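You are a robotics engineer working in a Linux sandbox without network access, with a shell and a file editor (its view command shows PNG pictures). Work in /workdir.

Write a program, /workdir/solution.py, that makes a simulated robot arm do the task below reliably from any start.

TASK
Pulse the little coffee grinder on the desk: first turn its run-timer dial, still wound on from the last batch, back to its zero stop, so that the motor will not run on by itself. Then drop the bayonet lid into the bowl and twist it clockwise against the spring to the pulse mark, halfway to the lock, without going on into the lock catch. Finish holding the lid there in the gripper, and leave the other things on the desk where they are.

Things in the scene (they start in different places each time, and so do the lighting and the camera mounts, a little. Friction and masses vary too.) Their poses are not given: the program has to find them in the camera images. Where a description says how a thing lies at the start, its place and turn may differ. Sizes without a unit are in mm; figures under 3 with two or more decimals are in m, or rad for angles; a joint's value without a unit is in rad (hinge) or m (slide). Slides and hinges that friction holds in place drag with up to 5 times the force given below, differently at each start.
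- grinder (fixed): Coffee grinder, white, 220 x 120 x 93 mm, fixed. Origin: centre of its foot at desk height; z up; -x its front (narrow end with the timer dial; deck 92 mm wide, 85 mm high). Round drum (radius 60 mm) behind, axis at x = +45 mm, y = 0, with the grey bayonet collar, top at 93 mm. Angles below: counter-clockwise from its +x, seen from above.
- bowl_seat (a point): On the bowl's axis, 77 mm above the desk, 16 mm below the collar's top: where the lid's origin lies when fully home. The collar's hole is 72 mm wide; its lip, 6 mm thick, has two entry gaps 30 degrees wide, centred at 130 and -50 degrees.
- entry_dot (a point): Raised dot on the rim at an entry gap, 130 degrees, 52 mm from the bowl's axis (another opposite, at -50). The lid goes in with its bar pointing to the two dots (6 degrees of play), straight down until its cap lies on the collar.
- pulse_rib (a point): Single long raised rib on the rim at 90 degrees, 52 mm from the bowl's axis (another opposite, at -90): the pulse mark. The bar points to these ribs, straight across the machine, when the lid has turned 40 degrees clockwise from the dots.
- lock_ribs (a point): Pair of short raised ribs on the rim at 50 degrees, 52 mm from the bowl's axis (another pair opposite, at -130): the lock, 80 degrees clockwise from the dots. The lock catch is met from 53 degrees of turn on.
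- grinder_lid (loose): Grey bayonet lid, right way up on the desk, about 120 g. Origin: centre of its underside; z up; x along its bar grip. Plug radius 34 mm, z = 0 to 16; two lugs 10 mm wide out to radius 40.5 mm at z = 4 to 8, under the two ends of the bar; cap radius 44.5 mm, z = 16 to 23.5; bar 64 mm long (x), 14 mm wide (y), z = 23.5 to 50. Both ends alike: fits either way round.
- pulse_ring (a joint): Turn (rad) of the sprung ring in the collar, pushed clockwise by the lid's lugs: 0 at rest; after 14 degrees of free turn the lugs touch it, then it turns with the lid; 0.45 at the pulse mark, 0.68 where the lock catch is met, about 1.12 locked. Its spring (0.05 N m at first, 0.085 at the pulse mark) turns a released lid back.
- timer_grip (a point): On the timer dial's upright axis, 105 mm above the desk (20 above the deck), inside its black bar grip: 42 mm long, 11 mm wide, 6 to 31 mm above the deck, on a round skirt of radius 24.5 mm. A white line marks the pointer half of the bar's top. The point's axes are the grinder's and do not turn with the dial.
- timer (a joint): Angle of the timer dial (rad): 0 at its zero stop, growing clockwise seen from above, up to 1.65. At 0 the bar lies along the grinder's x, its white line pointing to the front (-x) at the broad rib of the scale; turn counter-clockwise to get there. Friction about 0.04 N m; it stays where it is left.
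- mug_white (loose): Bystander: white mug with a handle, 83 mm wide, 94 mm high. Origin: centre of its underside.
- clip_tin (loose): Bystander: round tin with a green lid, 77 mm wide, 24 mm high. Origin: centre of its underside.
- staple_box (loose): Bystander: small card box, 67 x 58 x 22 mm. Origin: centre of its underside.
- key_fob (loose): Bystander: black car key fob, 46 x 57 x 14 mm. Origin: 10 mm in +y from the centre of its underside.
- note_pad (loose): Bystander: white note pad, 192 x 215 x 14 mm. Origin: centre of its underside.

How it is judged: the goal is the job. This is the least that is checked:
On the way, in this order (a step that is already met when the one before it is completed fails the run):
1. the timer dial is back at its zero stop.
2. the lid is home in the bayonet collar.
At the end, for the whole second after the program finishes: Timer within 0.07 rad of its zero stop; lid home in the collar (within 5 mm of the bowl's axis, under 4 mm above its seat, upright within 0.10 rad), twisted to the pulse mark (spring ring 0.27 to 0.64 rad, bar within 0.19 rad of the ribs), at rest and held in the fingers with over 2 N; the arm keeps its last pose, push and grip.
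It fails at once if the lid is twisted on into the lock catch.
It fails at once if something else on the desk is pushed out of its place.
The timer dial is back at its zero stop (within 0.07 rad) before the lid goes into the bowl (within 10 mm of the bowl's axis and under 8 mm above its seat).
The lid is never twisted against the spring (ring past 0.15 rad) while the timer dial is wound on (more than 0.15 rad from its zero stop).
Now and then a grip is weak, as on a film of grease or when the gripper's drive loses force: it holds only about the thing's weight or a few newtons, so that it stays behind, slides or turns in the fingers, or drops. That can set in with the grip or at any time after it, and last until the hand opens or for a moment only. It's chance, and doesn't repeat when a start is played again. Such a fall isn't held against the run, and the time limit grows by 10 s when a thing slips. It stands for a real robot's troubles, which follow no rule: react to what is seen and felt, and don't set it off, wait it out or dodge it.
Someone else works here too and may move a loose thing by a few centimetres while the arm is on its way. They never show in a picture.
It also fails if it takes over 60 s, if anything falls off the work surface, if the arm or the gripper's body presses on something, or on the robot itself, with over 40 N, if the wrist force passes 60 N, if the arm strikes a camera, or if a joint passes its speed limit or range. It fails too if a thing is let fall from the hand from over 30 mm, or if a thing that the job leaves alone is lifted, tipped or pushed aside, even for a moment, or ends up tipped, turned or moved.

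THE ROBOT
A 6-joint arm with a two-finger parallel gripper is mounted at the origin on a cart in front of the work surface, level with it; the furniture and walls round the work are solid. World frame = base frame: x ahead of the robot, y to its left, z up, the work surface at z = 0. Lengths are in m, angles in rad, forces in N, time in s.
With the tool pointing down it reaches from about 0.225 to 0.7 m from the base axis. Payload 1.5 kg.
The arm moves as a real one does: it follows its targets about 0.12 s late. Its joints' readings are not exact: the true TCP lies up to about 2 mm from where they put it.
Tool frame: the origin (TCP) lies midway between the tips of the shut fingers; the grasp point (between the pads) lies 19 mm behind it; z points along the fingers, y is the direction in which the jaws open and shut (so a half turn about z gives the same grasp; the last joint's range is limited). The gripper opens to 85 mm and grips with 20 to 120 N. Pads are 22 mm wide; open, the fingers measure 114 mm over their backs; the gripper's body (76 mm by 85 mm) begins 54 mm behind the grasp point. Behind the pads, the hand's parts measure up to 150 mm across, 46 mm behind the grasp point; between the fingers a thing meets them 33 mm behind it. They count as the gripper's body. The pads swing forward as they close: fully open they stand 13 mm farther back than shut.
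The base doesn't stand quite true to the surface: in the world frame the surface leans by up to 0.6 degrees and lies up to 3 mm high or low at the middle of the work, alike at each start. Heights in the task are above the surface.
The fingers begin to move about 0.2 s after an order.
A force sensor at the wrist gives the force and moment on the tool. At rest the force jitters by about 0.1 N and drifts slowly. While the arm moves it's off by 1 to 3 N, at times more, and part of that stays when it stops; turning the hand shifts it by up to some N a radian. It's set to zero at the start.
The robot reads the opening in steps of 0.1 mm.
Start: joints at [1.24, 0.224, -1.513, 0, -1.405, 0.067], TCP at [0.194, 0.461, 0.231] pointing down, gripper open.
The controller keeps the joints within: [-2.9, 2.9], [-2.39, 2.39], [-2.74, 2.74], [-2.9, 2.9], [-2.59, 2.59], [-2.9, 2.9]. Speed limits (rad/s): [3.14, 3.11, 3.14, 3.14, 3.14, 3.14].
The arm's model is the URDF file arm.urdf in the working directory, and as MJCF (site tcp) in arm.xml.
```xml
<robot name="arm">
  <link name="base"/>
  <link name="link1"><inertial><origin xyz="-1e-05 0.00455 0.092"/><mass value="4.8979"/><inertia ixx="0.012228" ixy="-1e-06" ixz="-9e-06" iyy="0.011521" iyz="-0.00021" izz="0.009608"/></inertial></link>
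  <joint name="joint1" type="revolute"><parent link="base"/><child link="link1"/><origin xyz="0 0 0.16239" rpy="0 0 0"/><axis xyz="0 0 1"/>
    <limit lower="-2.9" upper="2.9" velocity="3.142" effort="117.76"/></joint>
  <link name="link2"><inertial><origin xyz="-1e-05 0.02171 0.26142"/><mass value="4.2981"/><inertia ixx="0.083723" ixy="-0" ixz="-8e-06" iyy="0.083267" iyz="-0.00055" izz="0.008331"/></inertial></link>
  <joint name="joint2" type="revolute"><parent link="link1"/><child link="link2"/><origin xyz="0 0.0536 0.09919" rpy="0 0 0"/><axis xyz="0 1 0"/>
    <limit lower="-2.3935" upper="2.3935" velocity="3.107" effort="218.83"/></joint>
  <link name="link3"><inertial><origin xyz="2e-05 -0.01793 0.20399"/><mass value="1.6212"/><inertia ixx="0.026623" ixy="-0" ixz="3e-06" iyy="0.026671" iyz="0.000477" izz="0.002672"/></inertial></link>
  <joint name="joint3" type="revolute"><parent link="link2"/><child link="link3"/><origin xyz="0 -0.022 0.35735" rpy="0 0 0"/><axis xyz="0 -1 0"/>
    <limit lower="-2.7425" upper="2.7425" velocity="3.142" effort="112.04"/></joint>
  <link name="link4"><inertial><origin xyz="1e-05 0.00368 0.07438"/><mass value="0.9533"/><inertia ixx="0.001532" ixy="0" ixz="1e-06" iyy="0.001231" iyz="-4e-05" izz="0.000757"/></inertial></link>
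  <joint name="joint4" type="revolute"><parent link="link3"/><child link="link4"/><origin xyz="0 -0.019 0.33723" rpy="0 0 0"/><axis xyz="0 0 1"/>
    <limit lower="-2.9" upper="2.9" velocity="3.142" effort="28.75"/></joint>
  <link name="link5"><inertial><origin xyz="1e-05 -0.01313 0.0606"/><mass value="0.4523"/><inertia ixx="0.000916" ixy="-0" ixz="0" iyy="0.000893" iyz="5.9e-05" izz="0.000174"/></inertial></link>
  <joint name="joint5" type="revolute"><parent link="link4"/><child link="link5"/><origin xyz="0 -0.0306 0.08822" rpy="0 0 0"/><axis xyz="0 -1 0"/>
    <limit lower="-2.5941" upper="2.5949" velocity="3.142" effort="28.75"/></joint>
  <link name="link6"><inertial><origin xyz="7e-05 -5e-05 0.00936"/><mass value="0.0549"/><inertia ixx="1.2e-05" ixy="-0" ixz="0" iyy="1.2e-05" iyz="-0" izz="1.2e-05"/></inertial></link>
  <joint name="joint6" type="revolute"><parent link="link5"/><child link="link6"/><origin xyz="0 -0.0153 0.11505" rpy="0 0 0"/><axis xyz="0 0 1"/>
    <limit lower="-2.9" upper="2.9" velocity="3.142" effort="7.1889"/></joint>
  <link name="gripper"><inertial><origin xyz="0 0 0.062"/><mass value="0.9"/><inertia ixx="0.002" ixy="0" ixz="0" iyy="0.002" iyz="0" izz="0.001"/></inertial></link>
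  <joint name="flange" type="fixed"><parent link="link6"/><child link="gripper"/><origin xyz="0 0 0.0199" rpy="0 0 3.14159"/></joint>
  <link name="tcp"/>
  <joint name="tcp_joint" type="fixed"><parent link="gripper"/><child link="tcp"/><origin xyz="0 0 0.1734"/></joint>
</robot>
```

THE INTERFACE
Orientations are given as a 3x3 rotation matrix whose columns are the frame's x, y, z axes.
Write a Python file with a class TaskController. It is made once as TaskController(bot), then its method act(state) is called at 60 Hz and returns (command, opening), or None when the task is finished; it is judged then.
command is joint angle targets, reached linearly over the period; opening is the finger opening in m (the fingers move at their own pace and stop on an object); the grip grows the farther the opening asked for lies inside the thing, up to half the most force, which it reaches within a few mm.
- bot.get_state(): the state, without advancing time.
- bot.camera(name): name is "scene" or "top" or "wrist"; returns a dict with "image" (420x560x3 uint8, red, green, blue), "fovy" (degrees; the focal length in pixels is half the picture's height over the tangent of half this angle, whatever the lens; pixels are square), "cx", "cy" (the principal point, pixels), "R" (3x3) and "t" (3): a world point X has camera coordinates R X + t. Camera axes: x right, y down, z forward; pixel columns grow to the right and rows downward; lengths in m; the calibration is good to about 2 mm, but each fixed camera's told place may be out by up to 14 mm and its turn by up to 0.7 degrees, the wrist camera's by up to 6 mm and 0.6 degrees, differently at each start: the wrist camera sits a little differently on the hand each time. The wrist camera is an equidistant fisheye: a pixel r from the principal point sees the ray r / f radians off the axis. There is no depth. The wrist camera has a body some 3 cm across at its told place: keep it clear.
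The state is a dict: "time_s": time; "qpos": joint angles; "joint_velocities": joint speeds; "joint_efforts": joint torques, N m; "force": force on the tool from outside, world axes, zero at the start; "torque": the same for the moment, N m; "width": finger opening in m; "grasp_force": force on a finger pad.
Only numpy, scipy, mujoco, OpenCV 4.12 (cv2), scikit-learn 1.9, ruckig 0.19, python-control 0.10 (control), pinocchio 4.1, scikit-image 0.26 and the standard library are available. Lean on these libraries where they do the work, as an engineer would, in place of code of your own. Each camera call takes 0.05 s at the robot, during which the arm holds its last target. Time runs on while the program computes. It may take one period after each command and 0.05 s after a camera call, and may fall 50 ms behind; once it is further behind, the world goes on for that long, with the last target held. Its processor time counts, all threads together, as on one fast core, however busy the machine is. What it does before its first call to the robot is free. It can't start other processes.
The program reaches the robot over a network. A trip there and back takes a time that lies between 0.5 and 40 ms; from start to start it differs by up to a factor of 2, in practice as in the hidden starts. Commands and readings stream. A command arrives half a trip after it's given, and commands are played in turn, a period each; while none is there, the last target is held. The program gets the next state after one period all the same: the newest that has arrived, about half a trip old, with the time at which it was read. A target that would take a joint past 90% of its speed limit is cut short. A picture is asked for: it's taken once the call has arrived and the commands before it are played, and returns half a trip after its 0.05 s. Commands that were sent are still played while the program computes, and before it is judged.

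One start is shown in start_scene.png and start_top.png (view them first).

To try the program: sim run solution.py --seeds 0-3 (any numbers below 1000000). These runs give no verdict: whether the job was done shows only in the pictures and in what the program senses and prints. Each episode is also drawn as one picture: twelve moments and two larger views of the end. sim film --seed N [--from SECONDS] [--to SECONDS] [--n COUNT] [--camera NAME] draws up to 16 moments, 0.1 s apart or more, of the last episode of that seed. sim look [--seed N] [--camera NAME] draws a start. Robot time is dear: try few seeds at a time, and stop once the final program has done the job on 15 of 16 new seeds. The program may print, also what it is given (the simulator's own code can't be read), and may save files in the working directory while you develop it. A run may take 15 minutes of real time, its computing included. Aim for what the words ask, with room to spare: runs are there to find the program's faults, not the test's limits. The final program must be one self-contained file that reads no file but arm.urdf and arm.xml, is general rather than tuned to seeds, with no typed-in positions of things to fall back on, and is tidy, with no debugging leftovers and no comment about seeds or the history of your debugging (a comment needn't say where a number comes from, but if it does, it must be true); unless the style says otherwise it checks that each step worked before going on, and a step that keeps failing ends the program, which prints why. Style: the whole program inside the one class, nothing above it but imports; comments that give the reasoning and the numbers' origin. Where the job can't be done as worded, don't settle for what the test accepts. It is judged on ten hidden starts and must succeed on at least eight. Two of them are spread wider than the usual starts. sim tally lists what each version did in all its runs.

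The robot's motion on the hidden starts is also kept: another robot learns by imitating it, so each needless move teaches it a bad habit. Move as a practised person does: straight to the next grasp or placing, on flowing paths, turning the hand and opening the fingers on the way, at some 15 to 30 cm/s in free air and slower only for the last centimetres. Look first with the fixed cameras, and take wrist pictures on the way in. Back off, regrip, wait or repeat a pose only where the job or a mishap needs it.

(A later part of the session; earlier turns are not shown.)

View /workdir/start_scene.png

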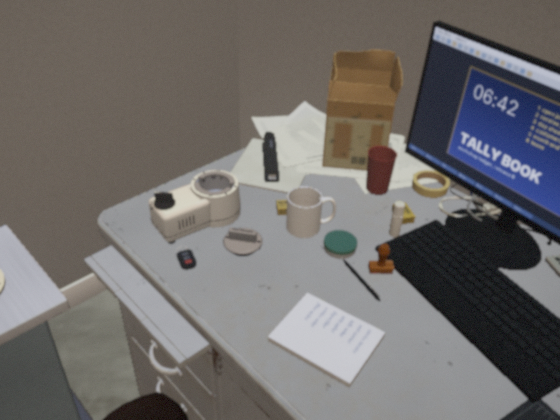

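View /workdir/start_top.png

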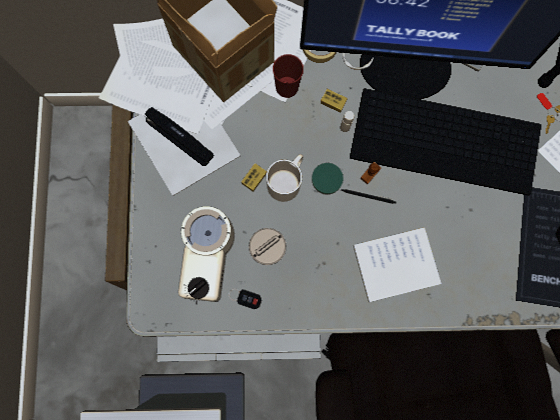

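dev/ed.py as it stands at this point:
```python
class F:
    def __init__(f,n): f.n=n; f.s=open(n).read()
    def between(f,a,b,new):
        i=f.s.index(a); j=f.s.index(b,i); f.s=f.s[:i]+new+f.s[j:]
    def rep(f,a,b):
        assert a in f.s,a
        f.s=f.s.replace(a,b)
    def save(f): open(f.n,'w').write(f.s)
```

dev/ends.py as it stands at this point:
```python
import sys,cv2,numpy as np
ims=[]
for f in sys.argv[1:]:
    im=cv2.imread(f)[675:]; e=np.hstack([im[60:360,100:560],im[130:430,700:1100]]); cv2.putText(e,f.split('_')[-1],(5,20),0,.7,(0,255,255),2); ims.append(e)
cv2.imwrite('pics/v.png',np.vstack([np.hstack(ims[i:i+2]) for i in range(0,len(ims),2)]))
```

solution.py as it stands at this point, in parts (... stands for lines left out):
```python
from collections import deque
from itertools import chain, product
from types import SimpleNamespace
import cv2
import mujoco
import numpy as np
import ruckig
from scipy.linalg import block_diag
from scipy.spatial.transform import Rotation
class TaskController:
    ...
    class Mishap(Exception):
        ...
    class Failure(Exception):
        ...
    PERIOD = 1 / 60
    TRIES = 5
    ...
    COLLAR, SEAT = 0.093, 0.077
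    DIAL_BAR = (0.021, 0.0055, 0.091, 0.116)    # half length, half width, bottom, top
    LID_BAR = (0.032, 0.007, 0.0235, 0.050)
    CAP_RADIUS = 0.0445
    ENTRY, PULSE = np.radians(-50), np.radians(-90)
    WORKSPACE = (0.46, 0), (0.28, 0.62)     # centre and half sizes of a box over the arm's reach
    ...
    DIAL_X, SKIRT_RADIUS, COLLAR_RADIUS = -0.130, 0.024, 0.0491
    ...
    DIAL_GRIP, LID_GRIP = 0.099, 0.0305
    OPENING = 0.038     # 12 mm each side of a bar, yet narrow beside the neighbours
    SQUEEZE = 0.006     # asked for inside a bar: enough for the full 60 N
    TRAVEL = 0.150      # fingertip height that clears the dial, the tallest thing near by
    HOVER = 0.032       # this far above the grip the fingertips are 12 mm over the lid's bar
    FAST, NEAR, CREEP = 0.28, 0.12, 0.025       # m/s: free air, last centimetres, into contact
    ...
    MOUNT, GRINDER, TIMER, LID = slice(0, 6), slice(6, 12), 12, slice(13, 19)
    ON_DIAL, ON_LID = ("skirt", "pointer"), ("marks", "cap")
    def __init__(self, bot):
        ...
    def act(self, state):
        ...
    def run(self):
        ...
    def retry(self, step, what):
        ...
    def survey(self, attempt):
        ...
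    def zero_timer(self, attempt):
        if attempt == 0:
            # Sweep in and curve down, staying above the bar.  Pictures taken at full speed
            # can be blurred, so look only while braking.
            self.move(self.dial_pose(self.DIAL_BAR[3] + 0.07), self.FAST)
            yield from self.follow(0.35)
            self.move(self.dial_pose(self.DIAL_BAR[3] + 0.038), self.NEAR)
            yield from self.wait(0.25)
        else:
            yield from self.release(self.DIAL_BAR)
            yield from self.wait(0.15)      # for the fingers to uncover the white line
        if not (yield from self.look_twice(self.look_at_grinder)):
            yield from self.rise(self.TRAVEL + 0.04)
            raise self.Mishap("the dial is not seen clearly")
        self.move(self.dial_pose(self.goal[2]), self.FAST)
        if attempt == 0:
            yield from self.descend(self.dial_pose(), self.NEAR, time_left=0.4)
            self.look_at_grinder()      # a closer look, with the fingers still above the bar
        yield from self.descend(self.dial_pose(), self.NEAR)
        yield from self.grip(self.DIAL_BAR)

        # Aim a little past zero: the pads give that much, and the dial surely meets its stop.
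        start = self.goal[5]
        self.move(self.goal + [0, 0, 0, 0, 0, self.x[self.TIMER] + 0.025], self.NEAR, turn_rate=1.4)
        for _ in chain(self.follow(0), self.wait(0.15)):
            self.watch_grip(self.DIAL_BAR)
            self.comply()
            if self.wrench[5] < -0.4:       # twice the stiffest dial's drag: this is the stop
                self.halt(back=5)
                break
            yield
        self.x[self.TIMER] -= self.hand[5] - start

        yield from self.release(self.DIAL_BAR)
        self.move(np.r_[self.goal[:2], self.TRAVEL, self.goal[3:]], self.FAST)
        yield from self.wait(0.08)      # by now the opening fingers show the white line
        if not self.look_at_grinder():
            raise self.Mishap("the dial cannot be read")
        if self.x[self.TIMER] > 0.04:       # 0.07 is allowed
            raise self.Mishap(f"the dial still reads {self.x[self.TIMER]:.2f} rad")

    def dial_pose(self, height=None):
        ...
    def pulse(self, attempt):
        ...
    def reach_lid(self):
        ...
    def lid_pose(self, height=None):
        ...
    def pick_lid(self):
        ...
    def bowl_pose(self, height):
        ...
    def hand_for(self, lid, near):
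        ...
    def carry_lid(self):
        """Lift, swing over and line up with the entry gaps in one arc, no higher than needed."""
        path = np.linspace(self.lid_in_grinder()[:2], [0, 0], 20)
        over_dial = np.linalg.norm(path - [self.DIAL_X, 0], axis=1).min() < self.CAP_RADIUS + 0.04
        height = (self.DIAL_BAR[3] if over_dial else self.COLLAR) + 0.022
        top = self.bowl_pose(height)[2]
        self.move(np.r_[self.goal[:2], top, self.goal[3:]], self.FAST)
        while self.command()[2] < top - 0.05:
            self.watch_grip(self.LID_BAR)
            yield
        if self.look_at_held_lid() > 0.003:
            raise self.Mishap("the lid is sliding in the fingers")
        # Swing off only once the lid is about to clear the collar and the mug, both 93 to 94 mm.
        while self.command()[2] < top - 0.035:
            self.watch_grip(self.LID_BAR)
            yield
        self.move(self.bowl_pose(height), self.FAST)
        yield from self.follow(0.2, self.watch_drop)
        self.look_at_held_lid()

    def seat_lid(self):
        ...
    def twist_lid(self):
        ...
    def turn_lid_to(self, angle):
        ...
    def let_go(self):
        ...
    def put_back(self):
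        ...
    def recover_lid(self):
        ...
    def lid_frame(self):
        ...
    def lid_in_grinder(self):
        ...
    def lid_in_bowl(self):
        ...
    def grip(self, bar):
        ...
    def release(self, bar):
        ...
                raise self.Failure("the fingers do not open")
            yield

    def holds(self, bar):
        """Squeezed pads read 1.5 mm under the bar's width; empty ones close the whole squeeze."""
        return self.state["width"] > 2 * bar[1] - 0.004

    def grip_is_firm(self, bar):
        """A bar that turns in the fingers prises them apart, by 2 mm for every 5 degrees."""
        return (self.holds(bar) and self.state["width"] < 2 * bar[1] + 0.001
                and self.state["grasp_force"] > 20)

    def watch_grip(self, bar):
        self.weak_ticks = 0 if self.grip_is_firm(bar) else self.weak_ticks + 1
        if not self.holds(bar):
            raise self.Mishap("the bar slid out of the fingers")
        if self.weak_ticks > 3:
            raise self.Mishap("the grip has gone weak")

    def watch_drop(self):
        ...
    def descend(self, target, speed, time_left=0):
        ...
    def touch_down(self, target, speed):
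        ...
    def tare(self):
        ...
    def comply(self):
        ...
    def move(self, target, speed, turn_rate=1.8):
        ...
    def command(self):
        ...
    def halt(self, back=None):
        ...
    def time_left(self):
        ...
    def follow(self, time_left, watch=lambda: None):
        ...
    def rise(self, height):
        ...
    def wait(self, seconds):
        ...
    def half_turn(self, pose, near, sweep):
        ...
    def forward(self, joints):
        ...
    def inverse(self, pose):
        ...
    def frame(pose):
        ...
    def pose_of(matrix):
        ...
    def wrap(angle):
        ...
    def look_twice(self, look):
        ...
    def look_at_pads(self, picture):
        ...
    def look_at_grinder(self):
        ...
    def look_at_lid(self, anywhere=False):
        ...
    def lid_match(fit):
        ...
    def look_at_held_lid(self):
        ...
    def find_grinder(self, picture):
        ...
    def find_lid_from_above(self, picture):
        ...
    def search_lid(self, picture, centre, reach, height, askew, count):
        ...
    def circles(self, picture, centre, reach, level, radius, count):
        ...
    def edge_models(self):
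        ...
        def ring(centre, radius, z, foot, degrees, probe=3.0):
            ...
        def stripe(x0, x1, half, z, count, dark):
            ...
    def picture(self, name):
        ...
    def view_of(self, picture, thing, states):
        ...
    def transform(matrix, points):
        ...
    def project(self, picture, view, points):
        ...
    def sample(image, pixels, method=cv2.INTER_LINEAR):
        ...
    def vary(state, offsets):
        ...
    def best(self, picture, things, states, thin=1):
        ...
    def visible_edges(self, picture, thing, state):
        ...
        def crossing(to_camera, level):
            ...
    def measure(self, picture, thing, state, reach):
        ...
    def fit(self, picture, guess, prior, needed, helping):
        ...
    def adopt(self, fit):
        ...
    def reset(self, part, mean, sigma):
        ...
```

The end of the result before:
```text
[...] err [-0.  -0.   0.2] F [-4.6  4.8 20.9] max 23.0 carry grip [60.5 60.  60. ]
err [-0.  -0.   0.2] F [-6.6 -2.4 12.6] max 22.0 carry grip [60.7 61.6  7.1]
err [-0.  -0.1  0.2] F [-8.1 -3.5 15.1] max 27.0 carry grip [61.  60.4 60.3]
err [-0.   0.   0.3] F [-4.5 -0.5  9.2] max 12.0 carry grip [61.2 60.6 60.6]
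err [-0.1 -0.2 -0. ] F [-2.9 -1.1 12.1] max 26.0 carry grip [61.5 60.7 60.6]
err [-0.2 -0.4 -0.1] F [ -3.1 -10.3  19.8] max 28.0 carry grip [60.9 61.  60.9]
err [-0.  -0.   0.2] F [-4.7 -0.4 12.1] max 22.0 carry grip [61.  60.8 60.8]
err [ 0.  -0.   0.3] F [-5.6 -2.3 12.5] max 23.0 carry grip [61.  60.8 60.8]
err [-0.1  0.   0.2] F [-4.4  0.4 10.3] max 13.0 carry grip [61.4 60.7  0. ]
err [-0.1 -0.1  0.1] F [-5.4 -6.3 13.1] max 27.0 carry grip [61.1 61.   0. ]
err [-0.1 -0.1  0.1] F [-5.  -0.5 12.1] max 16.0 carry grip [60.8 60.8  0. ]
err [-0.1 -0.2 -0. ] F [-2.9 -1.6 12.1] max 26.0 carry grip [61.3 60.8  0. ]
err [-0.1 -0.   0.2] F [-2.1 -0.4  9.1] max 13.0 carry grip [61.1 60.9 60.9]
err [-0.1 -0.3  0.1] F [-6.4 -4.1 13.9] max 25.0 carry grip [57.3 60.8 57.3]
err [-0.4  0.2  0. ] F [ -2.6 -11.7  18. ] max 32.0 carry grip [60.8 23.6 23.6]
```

```bash
cd /workdir; cat > dev/edit13.py <<'E'
from ed import F
f=F('solution.py'); rep=f.rep
rep('''self.NEAR, time_left=0.4)
            self.look_at_grinder()      # a closer look, with the fingers still above the bar''','''self.NEAR, time_left=0.22)
            self.look_at_grinder()      # a sharper look, now that the hand only sinks''')
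rep('''        while self.command()[2] < top - 0.05:
            self.watch_grip(self.LID_BAR)''','''        while self.command()[2] < top - 0.05:
            self.watch_grip(self.LID_BAR, self.CARRY_FORCE)''')
rep('''        while self.command()[2] < top - 0.035:
            self.watch_grip(self.LID_BAR)''','''        while self.command()[2] < top - 0.035:
            self.watch_grip(self.LID_BAR, self.CARRY_FORCE)''')
rep('''    TRAVEL = ''','''    # Pads 22 mm wide still turn a bar with over 0.4 N m at 20 N.  Carrying rests on friction
    # alone, so there a clear sag from 60 N is reason to grip again while the desk is near.
    TURN_FORCE, CARRY_FORCE = 20, 52
    TRAVEL = ''')
rep('def grip_is_firm(self, bar):','def grip_is_firm(self, bar, force=TURN_FORCE):'); rep('self.state["grasp_force"] > 20)','self.state["grasp_force"] > force)')
rep('def watch_grip(self, bar):','def watch_grip(self, bar, force=TURN_FORCE):'); rep('0 if self.grip_is_firm(bar) else','0 if self.grip_is_firm(bar, force) else')
rep('''        self.look_at_held_lid()
        if not self.grip_is_firm''','''        self.look_at_held_lid()
        yield       # judge the grip by a reading from after the picture
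        if not self.grip_is_firm''')
f.save()
E
PYTHONPATH=dev python dev/edit13.py; sim run solution.py --seeds 200-207 | cut -c1-220
```

```text
seed 200: ran (19.34 s, 0.12 s of it while the program computed)
  peaks (forces smoothed over 0.04 s; joint_speed as a share of its limit): {'wrist_N': 13.79, 'joint_speed': 0.61}
  printed:
    10.0 s, bringing the lid to the pulse mark: the grip has gone weak
    Done at 18.0 s: timer -0.013 rad, bar +0.003 rad from the ribs, lid +0.7 mm above its seat, twist 0.12 N m, grip 62 N
seed 201: ran (17.75 s, 0.12 s of it while the program computed)
  peaks (forces smoothed over 0.04 s; joint_speed as a share of its limit): {'wrist_N': 30.96, 'joint_speed': 0.43}
  printed:
    9.0 s, bringing the lid to the pulse mark: the grip has gone weak
    Done at 16.4 s: timer -0.003 rad, bar +0.000 rad from the ribs, lid +0.8 mm above its seat, twist 0.11 N m, grip 62 N
seed 202: ran (15.67 s, 0.06 s of it while the program computed)
  peaks (forces smoothed over 0.04 s; joint_speed as a share of its limit): {'wrist_N': 24.76, 'joint_speed': 0.66}
  printed:
    Done at 14.4 s: timer +0.001 rad, bar +0.004 rad from the ribs, lid +1.0 mm above its seat, twist 0.18 N m, grip 62 N
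seed 203: ran (15.1 s, 0.07 s of it while the program computed)
  peaks (forces smoothed over 0.04 s; joint_speed as a share of its limit): {'wrist_N': 22.38, 'joint_speed': 0.47}; upsets: ['grinder_lid was moved 23 mm at 7.2 s']
  printed:
    Done at 13.8 s: timer -0.004 rad, bar +0.003 rad from the ribs, lid +1.0 mm above its seat, twist 0.14 N m, grip 62 N
seed 204: ran (14.91 s, 0.05 s of it while the program computed)
  peaks (forces smoothed over 0.04 s; joint_speed as a share of its limit): {'wrist_N': 35.47, 'joint_speed': 0.65}
  printed:
    Done at 13.6 s: timer +0.001 rad, bar +0.005 rad from the ribs, lid +0.9 mm above its seat, twist 0.21 N m, grip 63 N
seed 205: ran (15.85 s, 0.05 s of it while the program computed)
  peaks (forces smoothed over 0.04 s; joint_speed as a share of its limit): {'wrist_N': 32.43, 'joint_speed': 0.46}; upsets: ['grinder_lid was moved 21 mm at 7.2 s']
  printed:
    Done at 14.5 s: timer -0.011 rad, bar +0.005 rad from the ribs, lid +0.5 mm above its seat, twist 0.12 N m, grip 62 N
seed 206: ran (16.35 s, 0.07 s of it while the program computed)
  peaks (forces smoothed over 0.04 s; joint_speed as a share of its limit): {'wrist_N': 29.77, 'joint_speed': 0.43}; upsets: ['grinder_lid was moved 22 mm at 6.4 s']
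  printed:
    8.4 s, bringing the lid to the pulse mark: the grip has gone weak
    Done at 15.0 s: timer -0.006 rad, bar +0.002 rad from the ribs, lid +0.8 mm above its seat, twist 0.15 N m, grip 62 N
seed 207: ran (16.52 s, 0.07 s of it while the program computed)
  peaks (forces smoothed over 0.04 s; joint_speed as a share of its limit): {'wrist_N': 13.58, 'joint_speed': 0.5}; upsets: ['grinder_lid was moved 16 mm at 2.2 s']
  printed:
    8.8 s, bringing the lid to the pulse mark: the grip has gone weak
    Done at 15.2 s: timer -0.008 rad, bar +0.005 rad from the ribs, lid +0.8 mm above its seat, twist 0.24 N m, grip 63 N
seed 200 drawn, picture: /workdir/pics/film_45_200.png
seed 201 drawn, picture: /workdir/pics/film_45_201.png
seed 202 drawn, picture: /workdir/pics/film_45_202.png
seed 203 drawn, picture: /workdir/pics/film_45_203.png
seed 204 drawn, picture: /workdir/pics/film_45_204.png
seed 205 drawn, picture: /workdir/pics/film_45_205.png
seed 206 drawn, picture: /workdir/pics/film_45_206.png
seed 207 drawn, picture: /workdir/pics/film_45_207.png
8 run
```

```bash
cd /workdir; for s in 206 207 204; do sim run dev/wrap.py --seeds $s | grep -vE "drawn|seat |printed|1 run" | cut -c1-200; done; python - <<'E'
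import pickle,numpy as np,glob
np.set_printoptions(precision=1,suppress=True,linewidth=170)
for f in sorted(glob.glob('data/run_*'))[-3:]:
    p,l,_=pickle.load(open(f,'rb')); print(np.array([s['grasp_force'] for s in l if 'carry_lid' in s['names']][:32]))
for c in p[2:5]: print(round(c['t_'],2),c['x'][:3]*1e3,c['x'][6:9]*1e3,np.degrees(c['x'][9:13]))
for s in l:
    if 'zero_timer' in s['names'] and s['grasp_force']>0 and round(s['time_s']*60)%5==0: print(round(s['time_s'],2),s['hand'][:3]*1e3,(s['cmd']-s['hand'])[:3]*1e3,np.degrees(s['cmd']-s['hand'])[3:],s['wrench'][:3])
E
```

```text
seed 206: ran (14.27 s, 0.05 s of it while the program computed)
  peaks (forces smoothed over 0.04 s; joint_speed as a share of its limit): {'wrist_N': 29.83, 'joint_speed': 0.43}; upsets: ['grinder_lid was moved 22 mm at 6.5 s']
    /workdir/data/run_1799220827418396948.pkl
    Done at 13.0 s: timer -0.004 rad, bar +0.002 rad from the ribs, lid +0.7 mm above its seat, twist 0.18 N m, grip 62 N
seed 207: ran (15.69 s, 0.05 s of it while the program computed)
  peaks (forces smoothed over 0.04 s; joint_speed as a share of its limit): {'wrist_N': 10.53, 'joint_speed': 0.5}; upsets: ['grinder_lid was moved 16 mm at 2.3 s']
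    /workdir/data/run_1799220843686300834.pkl
    11.8 s, bringing the lid to the pulse mark: the grip has gone weak
    Done at 14.4 s: timer -0.007 rad, bar +0.004 rad from the ribs, lid +0.8 mm above its seat, twist 0.11 N m, grip 61 N
seed 204: ran (14.91 s, 0.05 s of it while the program computed)
  peaks (forces smoothed over 0.04 s; joint_speed as a share of its limit): {'wrist_N': 35.47, 'joint_speed': 0.65}
    /workdir/data/run_1799220861749168623.pkl
    Done at 13.6 s: timer +0.001 rad, bar +0.005 rad from the ribs, lid +0.9 mm above its seat, twist 0.21 N m, grip 63 N
[60.8 62.1 62.4 62.3 62.3 62.3 62.3 62.3 62.3 62.3 62.3 62.3 62.3 62.1 61.3 60.9 60.9 60.9 60.9 60.9 60.9 60.8 60.8 60.8 60.8 60.8 60.8 60.8 60.9 60.9 60.9 60.9]
[61.  62.1 62.2 62.2 62.2 62.2 62.2 62.2 62.2 62.2 62.2 62.2 62.2 61.9 60.7 60.6 60.6 60.6 60.6 60.6 60.6 60.6 60.6 60.6 60.6 60.6 60.6 60.6 60.6 60.6 60.6 60.6]
[60.9 62.  62.3 62.3 62.3 62.3 62.3 62.3 62.3 62.3 62.3 62.3 62.3 62.3 61.7 61.1 61.1 61.1 61.1 61.1 61.  61.  61.  61.  61.  61.  61.  61.  61.  61.  61.  61. ]
3.06 [-1.1 -1.2  0.5] [ 486.3 -246.3   -0.4] [  0.   -0.  -15.4  67.8]
3.63 [-1.1 -1.1  0.5] [ 486.7 -246.2   -0.5] [ -0.1  -0.1 -15.4  67.5]
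5.98 [-0.9 -1.7  0.8] [ 485.9 -247.4    0.2] [ -0.4  -0.  -15.3   0.3]
4.33 [ 361.4 -211.7   98.7] [-0.2  0.1 -0.4] [-0.   0.   0.1] [-11.2   1.9  12.8]
4.42 [ 361.3 -211.7   98.7] [-0.5  0.2 -0.4] [-0.   0.   0.5] [-9.5  4.6 20.3]
4.5 [ 361.3 -211.7   98.7] [-0.7  0.2 -0.4] [0.  0.  2.5] [-9.5  4.5 20.6]
4.58 [ 361.3 -211.7   98.6] [-0.9  0.3 -0.3] [0.  0.  5.8] [-9.6  4.5 22.5]
4.67 [ 361.2 -211.7   98.6] [-1.1  0.3 -0.3] [0.  0.  8.9] [-9.5  3.6 25.9]
4.75 [ 361.1 -211.7   98.6] [-1.3  0.4 -0.3] [ 0.   0.  10.5] [-10.4   3.3  29.7]
4.83 [ 361.  -211.7   98.6] [-1.5  0.4 -0.3] [ 0.1  0.  11. ] [-10.8   3.9  33.1]
4.92 [ 360.9 -211.8   98.6] [-1.8  0.5 -0.3] [ 0.1  0.  11.1] [-10.9   3.2  33.5]
5.0 [ 360.8 -211.8   98.6] [-1.8  0.5 -0.3] [ 0.1  0.  11.1] [-6.3 -0.  27.8]
5.08 [ 360.6 -211.8   98.6] [-1.8  0.5 -0.3] [ 0.1  0.  11.1] [-4.7 -1.9 25. ]
5.17 [ 360.5 -211.9   98.6] [-1.7  0.6 -0.4] [ 0.2  0.  11. ] [-4.  -3.2 24.5]
5.25 [ 360.5 -212.    98.6] [-1.7  0.7 -0.3] [ 0.2  0.  10.8] [-4.5 -3.4 23.3]
5.33 [ 360.4 -212.1   98.6] [-1.7  0.7 -0.3] [0.2 0.  9.3] [-5.  -4.5 23.6]
5.42 [ 360.3 -212.2   98.6] [-1.7  0.7 -0.3] [ 0.2 -0.   6.3] [-5.  -5.6 23.3]
5.5 [ 360.3 -212.3   98.6] [-1.8  0.7 -0.3] [ 0.3 -0.   2.9] [-4.9 -5.8 22.8]
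5.58 [ 360.3 -212.3   98.6] [-1.9  0.6 -0.3] [ 0.3 -0.   0.8] [-4.7 -6.  22.8]
5.67 [ 360.3 -212.3   98.6] [-1.9  0.5 -0.3] [ 0.3 -0.  -0.3] [-4.5 -6.2 23.1]
5.75 [ 360.3 -212.3   98.7] [-1.9  0.5 -0.4] [ 0.3 -0.  -0.3] [-4.6 -6.3 23. ]
5.83 [ 360.3 -212.2   98.6] [-1.9  0.5 -0.3] [ 0.3 -0.  -0.3] [-3.9 -6.6 20. ]
```

```bash
cd /workdir; sim run solution.py --seeds 208-215 | grep -v "printed" | cut -c1-220; python dev/ends.py $(ls pics/film_*_2[01][0-9].png | grep -E "film_45_") ; cp pics/v.png pics/v2.png; python dev/ends.py $(ls pics/film_*_208.png pics/film_*_209.png pics/film_*_21[0-5].png); sim tally solution.py
```

View /workdir/pics/v2.png

View /workdir/pics/v.png

```text
seed 208: ran (17.68 s, 0.12 s of it while the program computed)
  peaks (forces smoothed over 0.04 s; joint_speed as a share of its limit): {'wrist_N': 26.26, 'joint_speed': 0.7}
    8.6 s, bringing the lid to the pulse mark: the grip has gone weak
    Done at 16.4 s: timer -0.004 rad, bar +0.001 rad from the ribs, lid +0.7 mm above its seat, twist 0.17 N m, grip 62 N
seed 209: ran (15.2 s, 0.07 s of it while the program computed)
  peaks (forces smoothed over 0.04 s; joint_speed as a share of its limit): {'wrist_N': 24.74, 'joint_speed': 0.7}
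    Done at 13.9 s: timer -0.006 rad, bar +0.002 rad from the ribs, lid +0.9 mm above its seat, twist 0.20 N m, grip 62 N
seed 210: ran (15.79 s, 0.06 s of it while the program computed)
  peaks (forces smoothed over 0.04 s; joint_speed as a share of its limit): {'wrist_N': 16.42, 'joint_speed': 0.44}; upsets: ['grinder_lid was moved 23 mm at 7.9 s']
    Done at 14.5 s: timer -0.010 rad, bar +0.003 rad from the ribs, lid +0.7 mm above its seat, twist 0.13 N m, grip 62 N
seed 211: ran (14.77 s, 0.06 s of it while the program computed)
  peaks (forces smoothed over 0.04 s; joint_speed as a share of its limit): {'wrist_N': 13.02, 'joint_speed': 0.43}; upsets: ['grinder_lid was moved 22 mm at 7.0 s']
    Done at 13.5 s: timer -0.013 rad, bar +0.002 rad from the ribs, lid +0.9 mm above its seat, twist 0.18 N m, grip 62 N
seed 212: ran (15.17 s)
  peaks (forces smoothed over 0.04 s; joint_speed as a share of its limit): {'wrist_N': 19.53, 'joint_speed': 0.45}
    Done at 13.9 s: timer -0.023 rad, bar +0.003 rad from the ribs, lid +0.8 mm above its seat, twist 0.19 N m, grip 63 N
seed 213: ran (16.2 s)
  peaks (forces smoothed over 0.04 s; joint_speed as a share of its limit): {'wrist_N': 13.0, 'joint_speed': 0.43}
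    Done at 14.9 s: timer -0.003 rad, bar +0.005 rad from the ribs, lid +0.9 mm above its seat, twist 0.16 N m, grip 62 N
seed 214: ran (15.29 s)
  peaks (forces smoothed over 0.04 s; joint_speed as a share of its limit): {'wrist_N': 22.73, 'joint_speed': 0.43}; upsets: ['grinder_lid was moved 24 mm at 6.7 s']
    Done at 14.0 s: timer -0.005 rad, bar +0.005 rad from the ribs, lid +1.0 mm above its seat, twist 0.20 N m, grip 62 N
seed 215: ran (14.79 s)
  peaks (forces smoothed over 0.04 s; joint_speed as a share of its limit): {'wrist_N': 27.81, 'joint_speed': 0.55}; upsets: ['grinder_lid was moved 25 mm at 6.3 s']
    Done at 13.5 s: timer -0.004 rad, bar +0.003 rad from the ribs, lid +0.8 mm above its seat, twist 0.17 N m, grip 62 N
seed 208 drawn, picture: /workdir/pics/film_56_208.png
seed 209 drawn, picture: /workdir/pics/film_56_209.png
seed 210 drawn, picture: /workdir/pics/film_56_210.png
seed 211 drawn, picture: /workdir/pics/film_56_211.png
seed 212 drawn, picture: /workdir/pics/film_56_212.png
seed 213 drawn, picture: /workdir/pics/film_56_213.png
seed 214 drawn, picture: /workdir/pics/film_56_214.png
seed 215 drawn, picture: /workdir/pics/film_56_215.png
8 run
versions 1-4: 9 runs
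version 5, dev/wrap.py: 6 runs, on seeds 6-11; peak wrist force 28 N, highest fall 0 mm, largest shift of a thing to be left alone 0 mm
version 6, dev/wrap.py: 4 runs, on seeds 11-14; peak wrist force 60 N, highest fall 0 mm, largest shift of a thing to be left alone 0 mm
version 7, dev/inj_dial.py: 1 runs, on seeds 15; peak wrist force 26 N, highest fall 0 mm, largest shift of a thing to be left alone 0 mm
version 8, dev/inj_twist.py: 1 runs, on seeds 16; peak wrist force 22 N, highest fall 0 mm, largest shift of a thing to be left alone 0 mm
version 9, dev/inj_seat.py: 1 runs, on seeds 17; peak wrist force 22 N, highest fall 8 mm, largest shift of a thing to be left alone 0 mm
version 10, dev/inj_lift.py: 1 runs, on seeds 18; peak wrist force 12 N, highest fall 0 mm, largest shift of a thing to be left alone 0 mm
version 11, dev/inj_transit.py: 2 runs, on seeds 19-20; peak wrist force 26 N, highest fall 11 mm, largest shift of a thing to be left alone 0 mm
version 12, dev/inj_early.py: 1 runs, on seeds 21; peak wrist force 25 N, highest fall 58 mm, largest shift of a thing to be left alone 0 mm
version 13, dev/inj_lip.py: 1 runs, on seeds 22; peak wrist force 13 N, highest fall 0 mm, largest shift of a thing to be left alone 0 mm
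version 14, solution.py: 8 runs, on seeds 100-107; peak wrist force 31 N, highest fall 0 mm, largest shift of a thing to be left alone 0 mm
version 15, dev/wrap.py: 5 runs, on seeds 100,102,204,206-207; peak wrist force 36 N, highest fall 0 mm, largest shift of a thing to be left alone 0 mm
version 16, solution.py as it stands: 16 runs, on seeds 200-215; peak wrist force 36 N, highest fall 0 mm, largest shift of a thing to be left alone 0 mm
```

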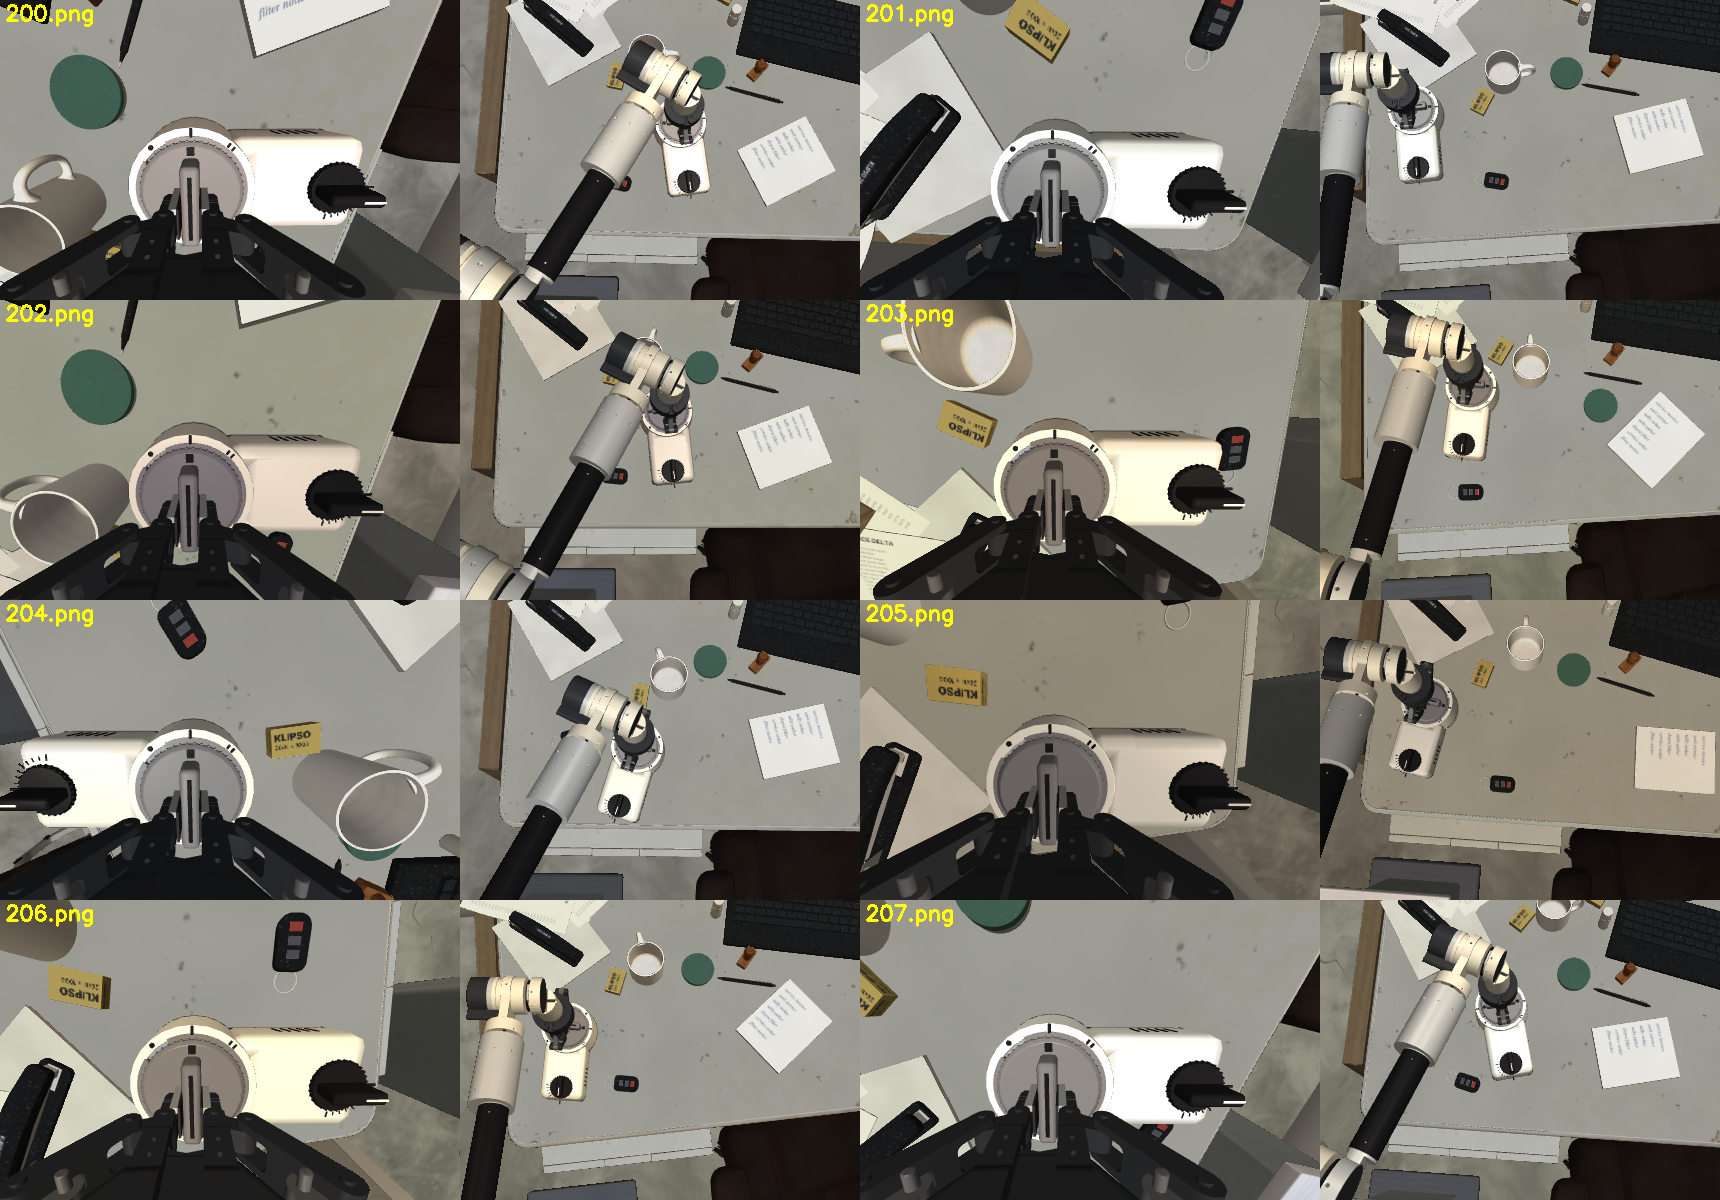

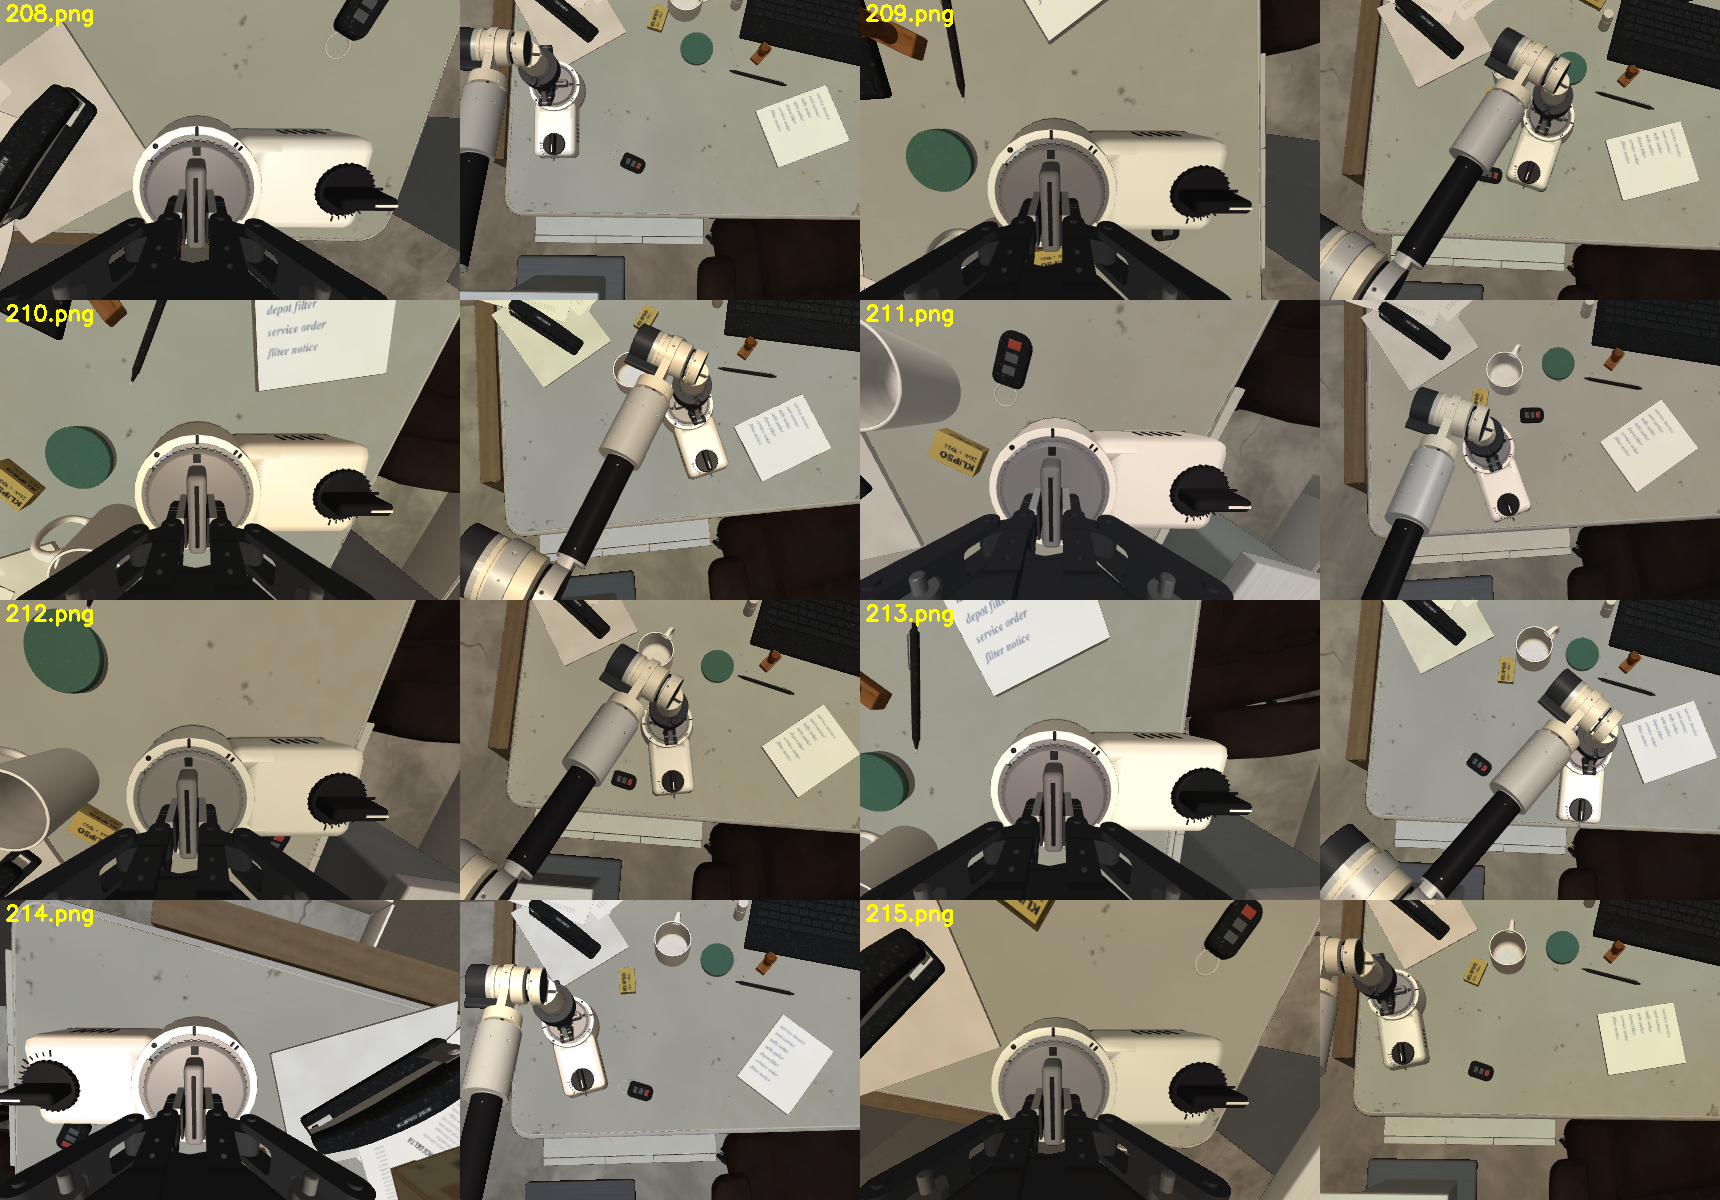

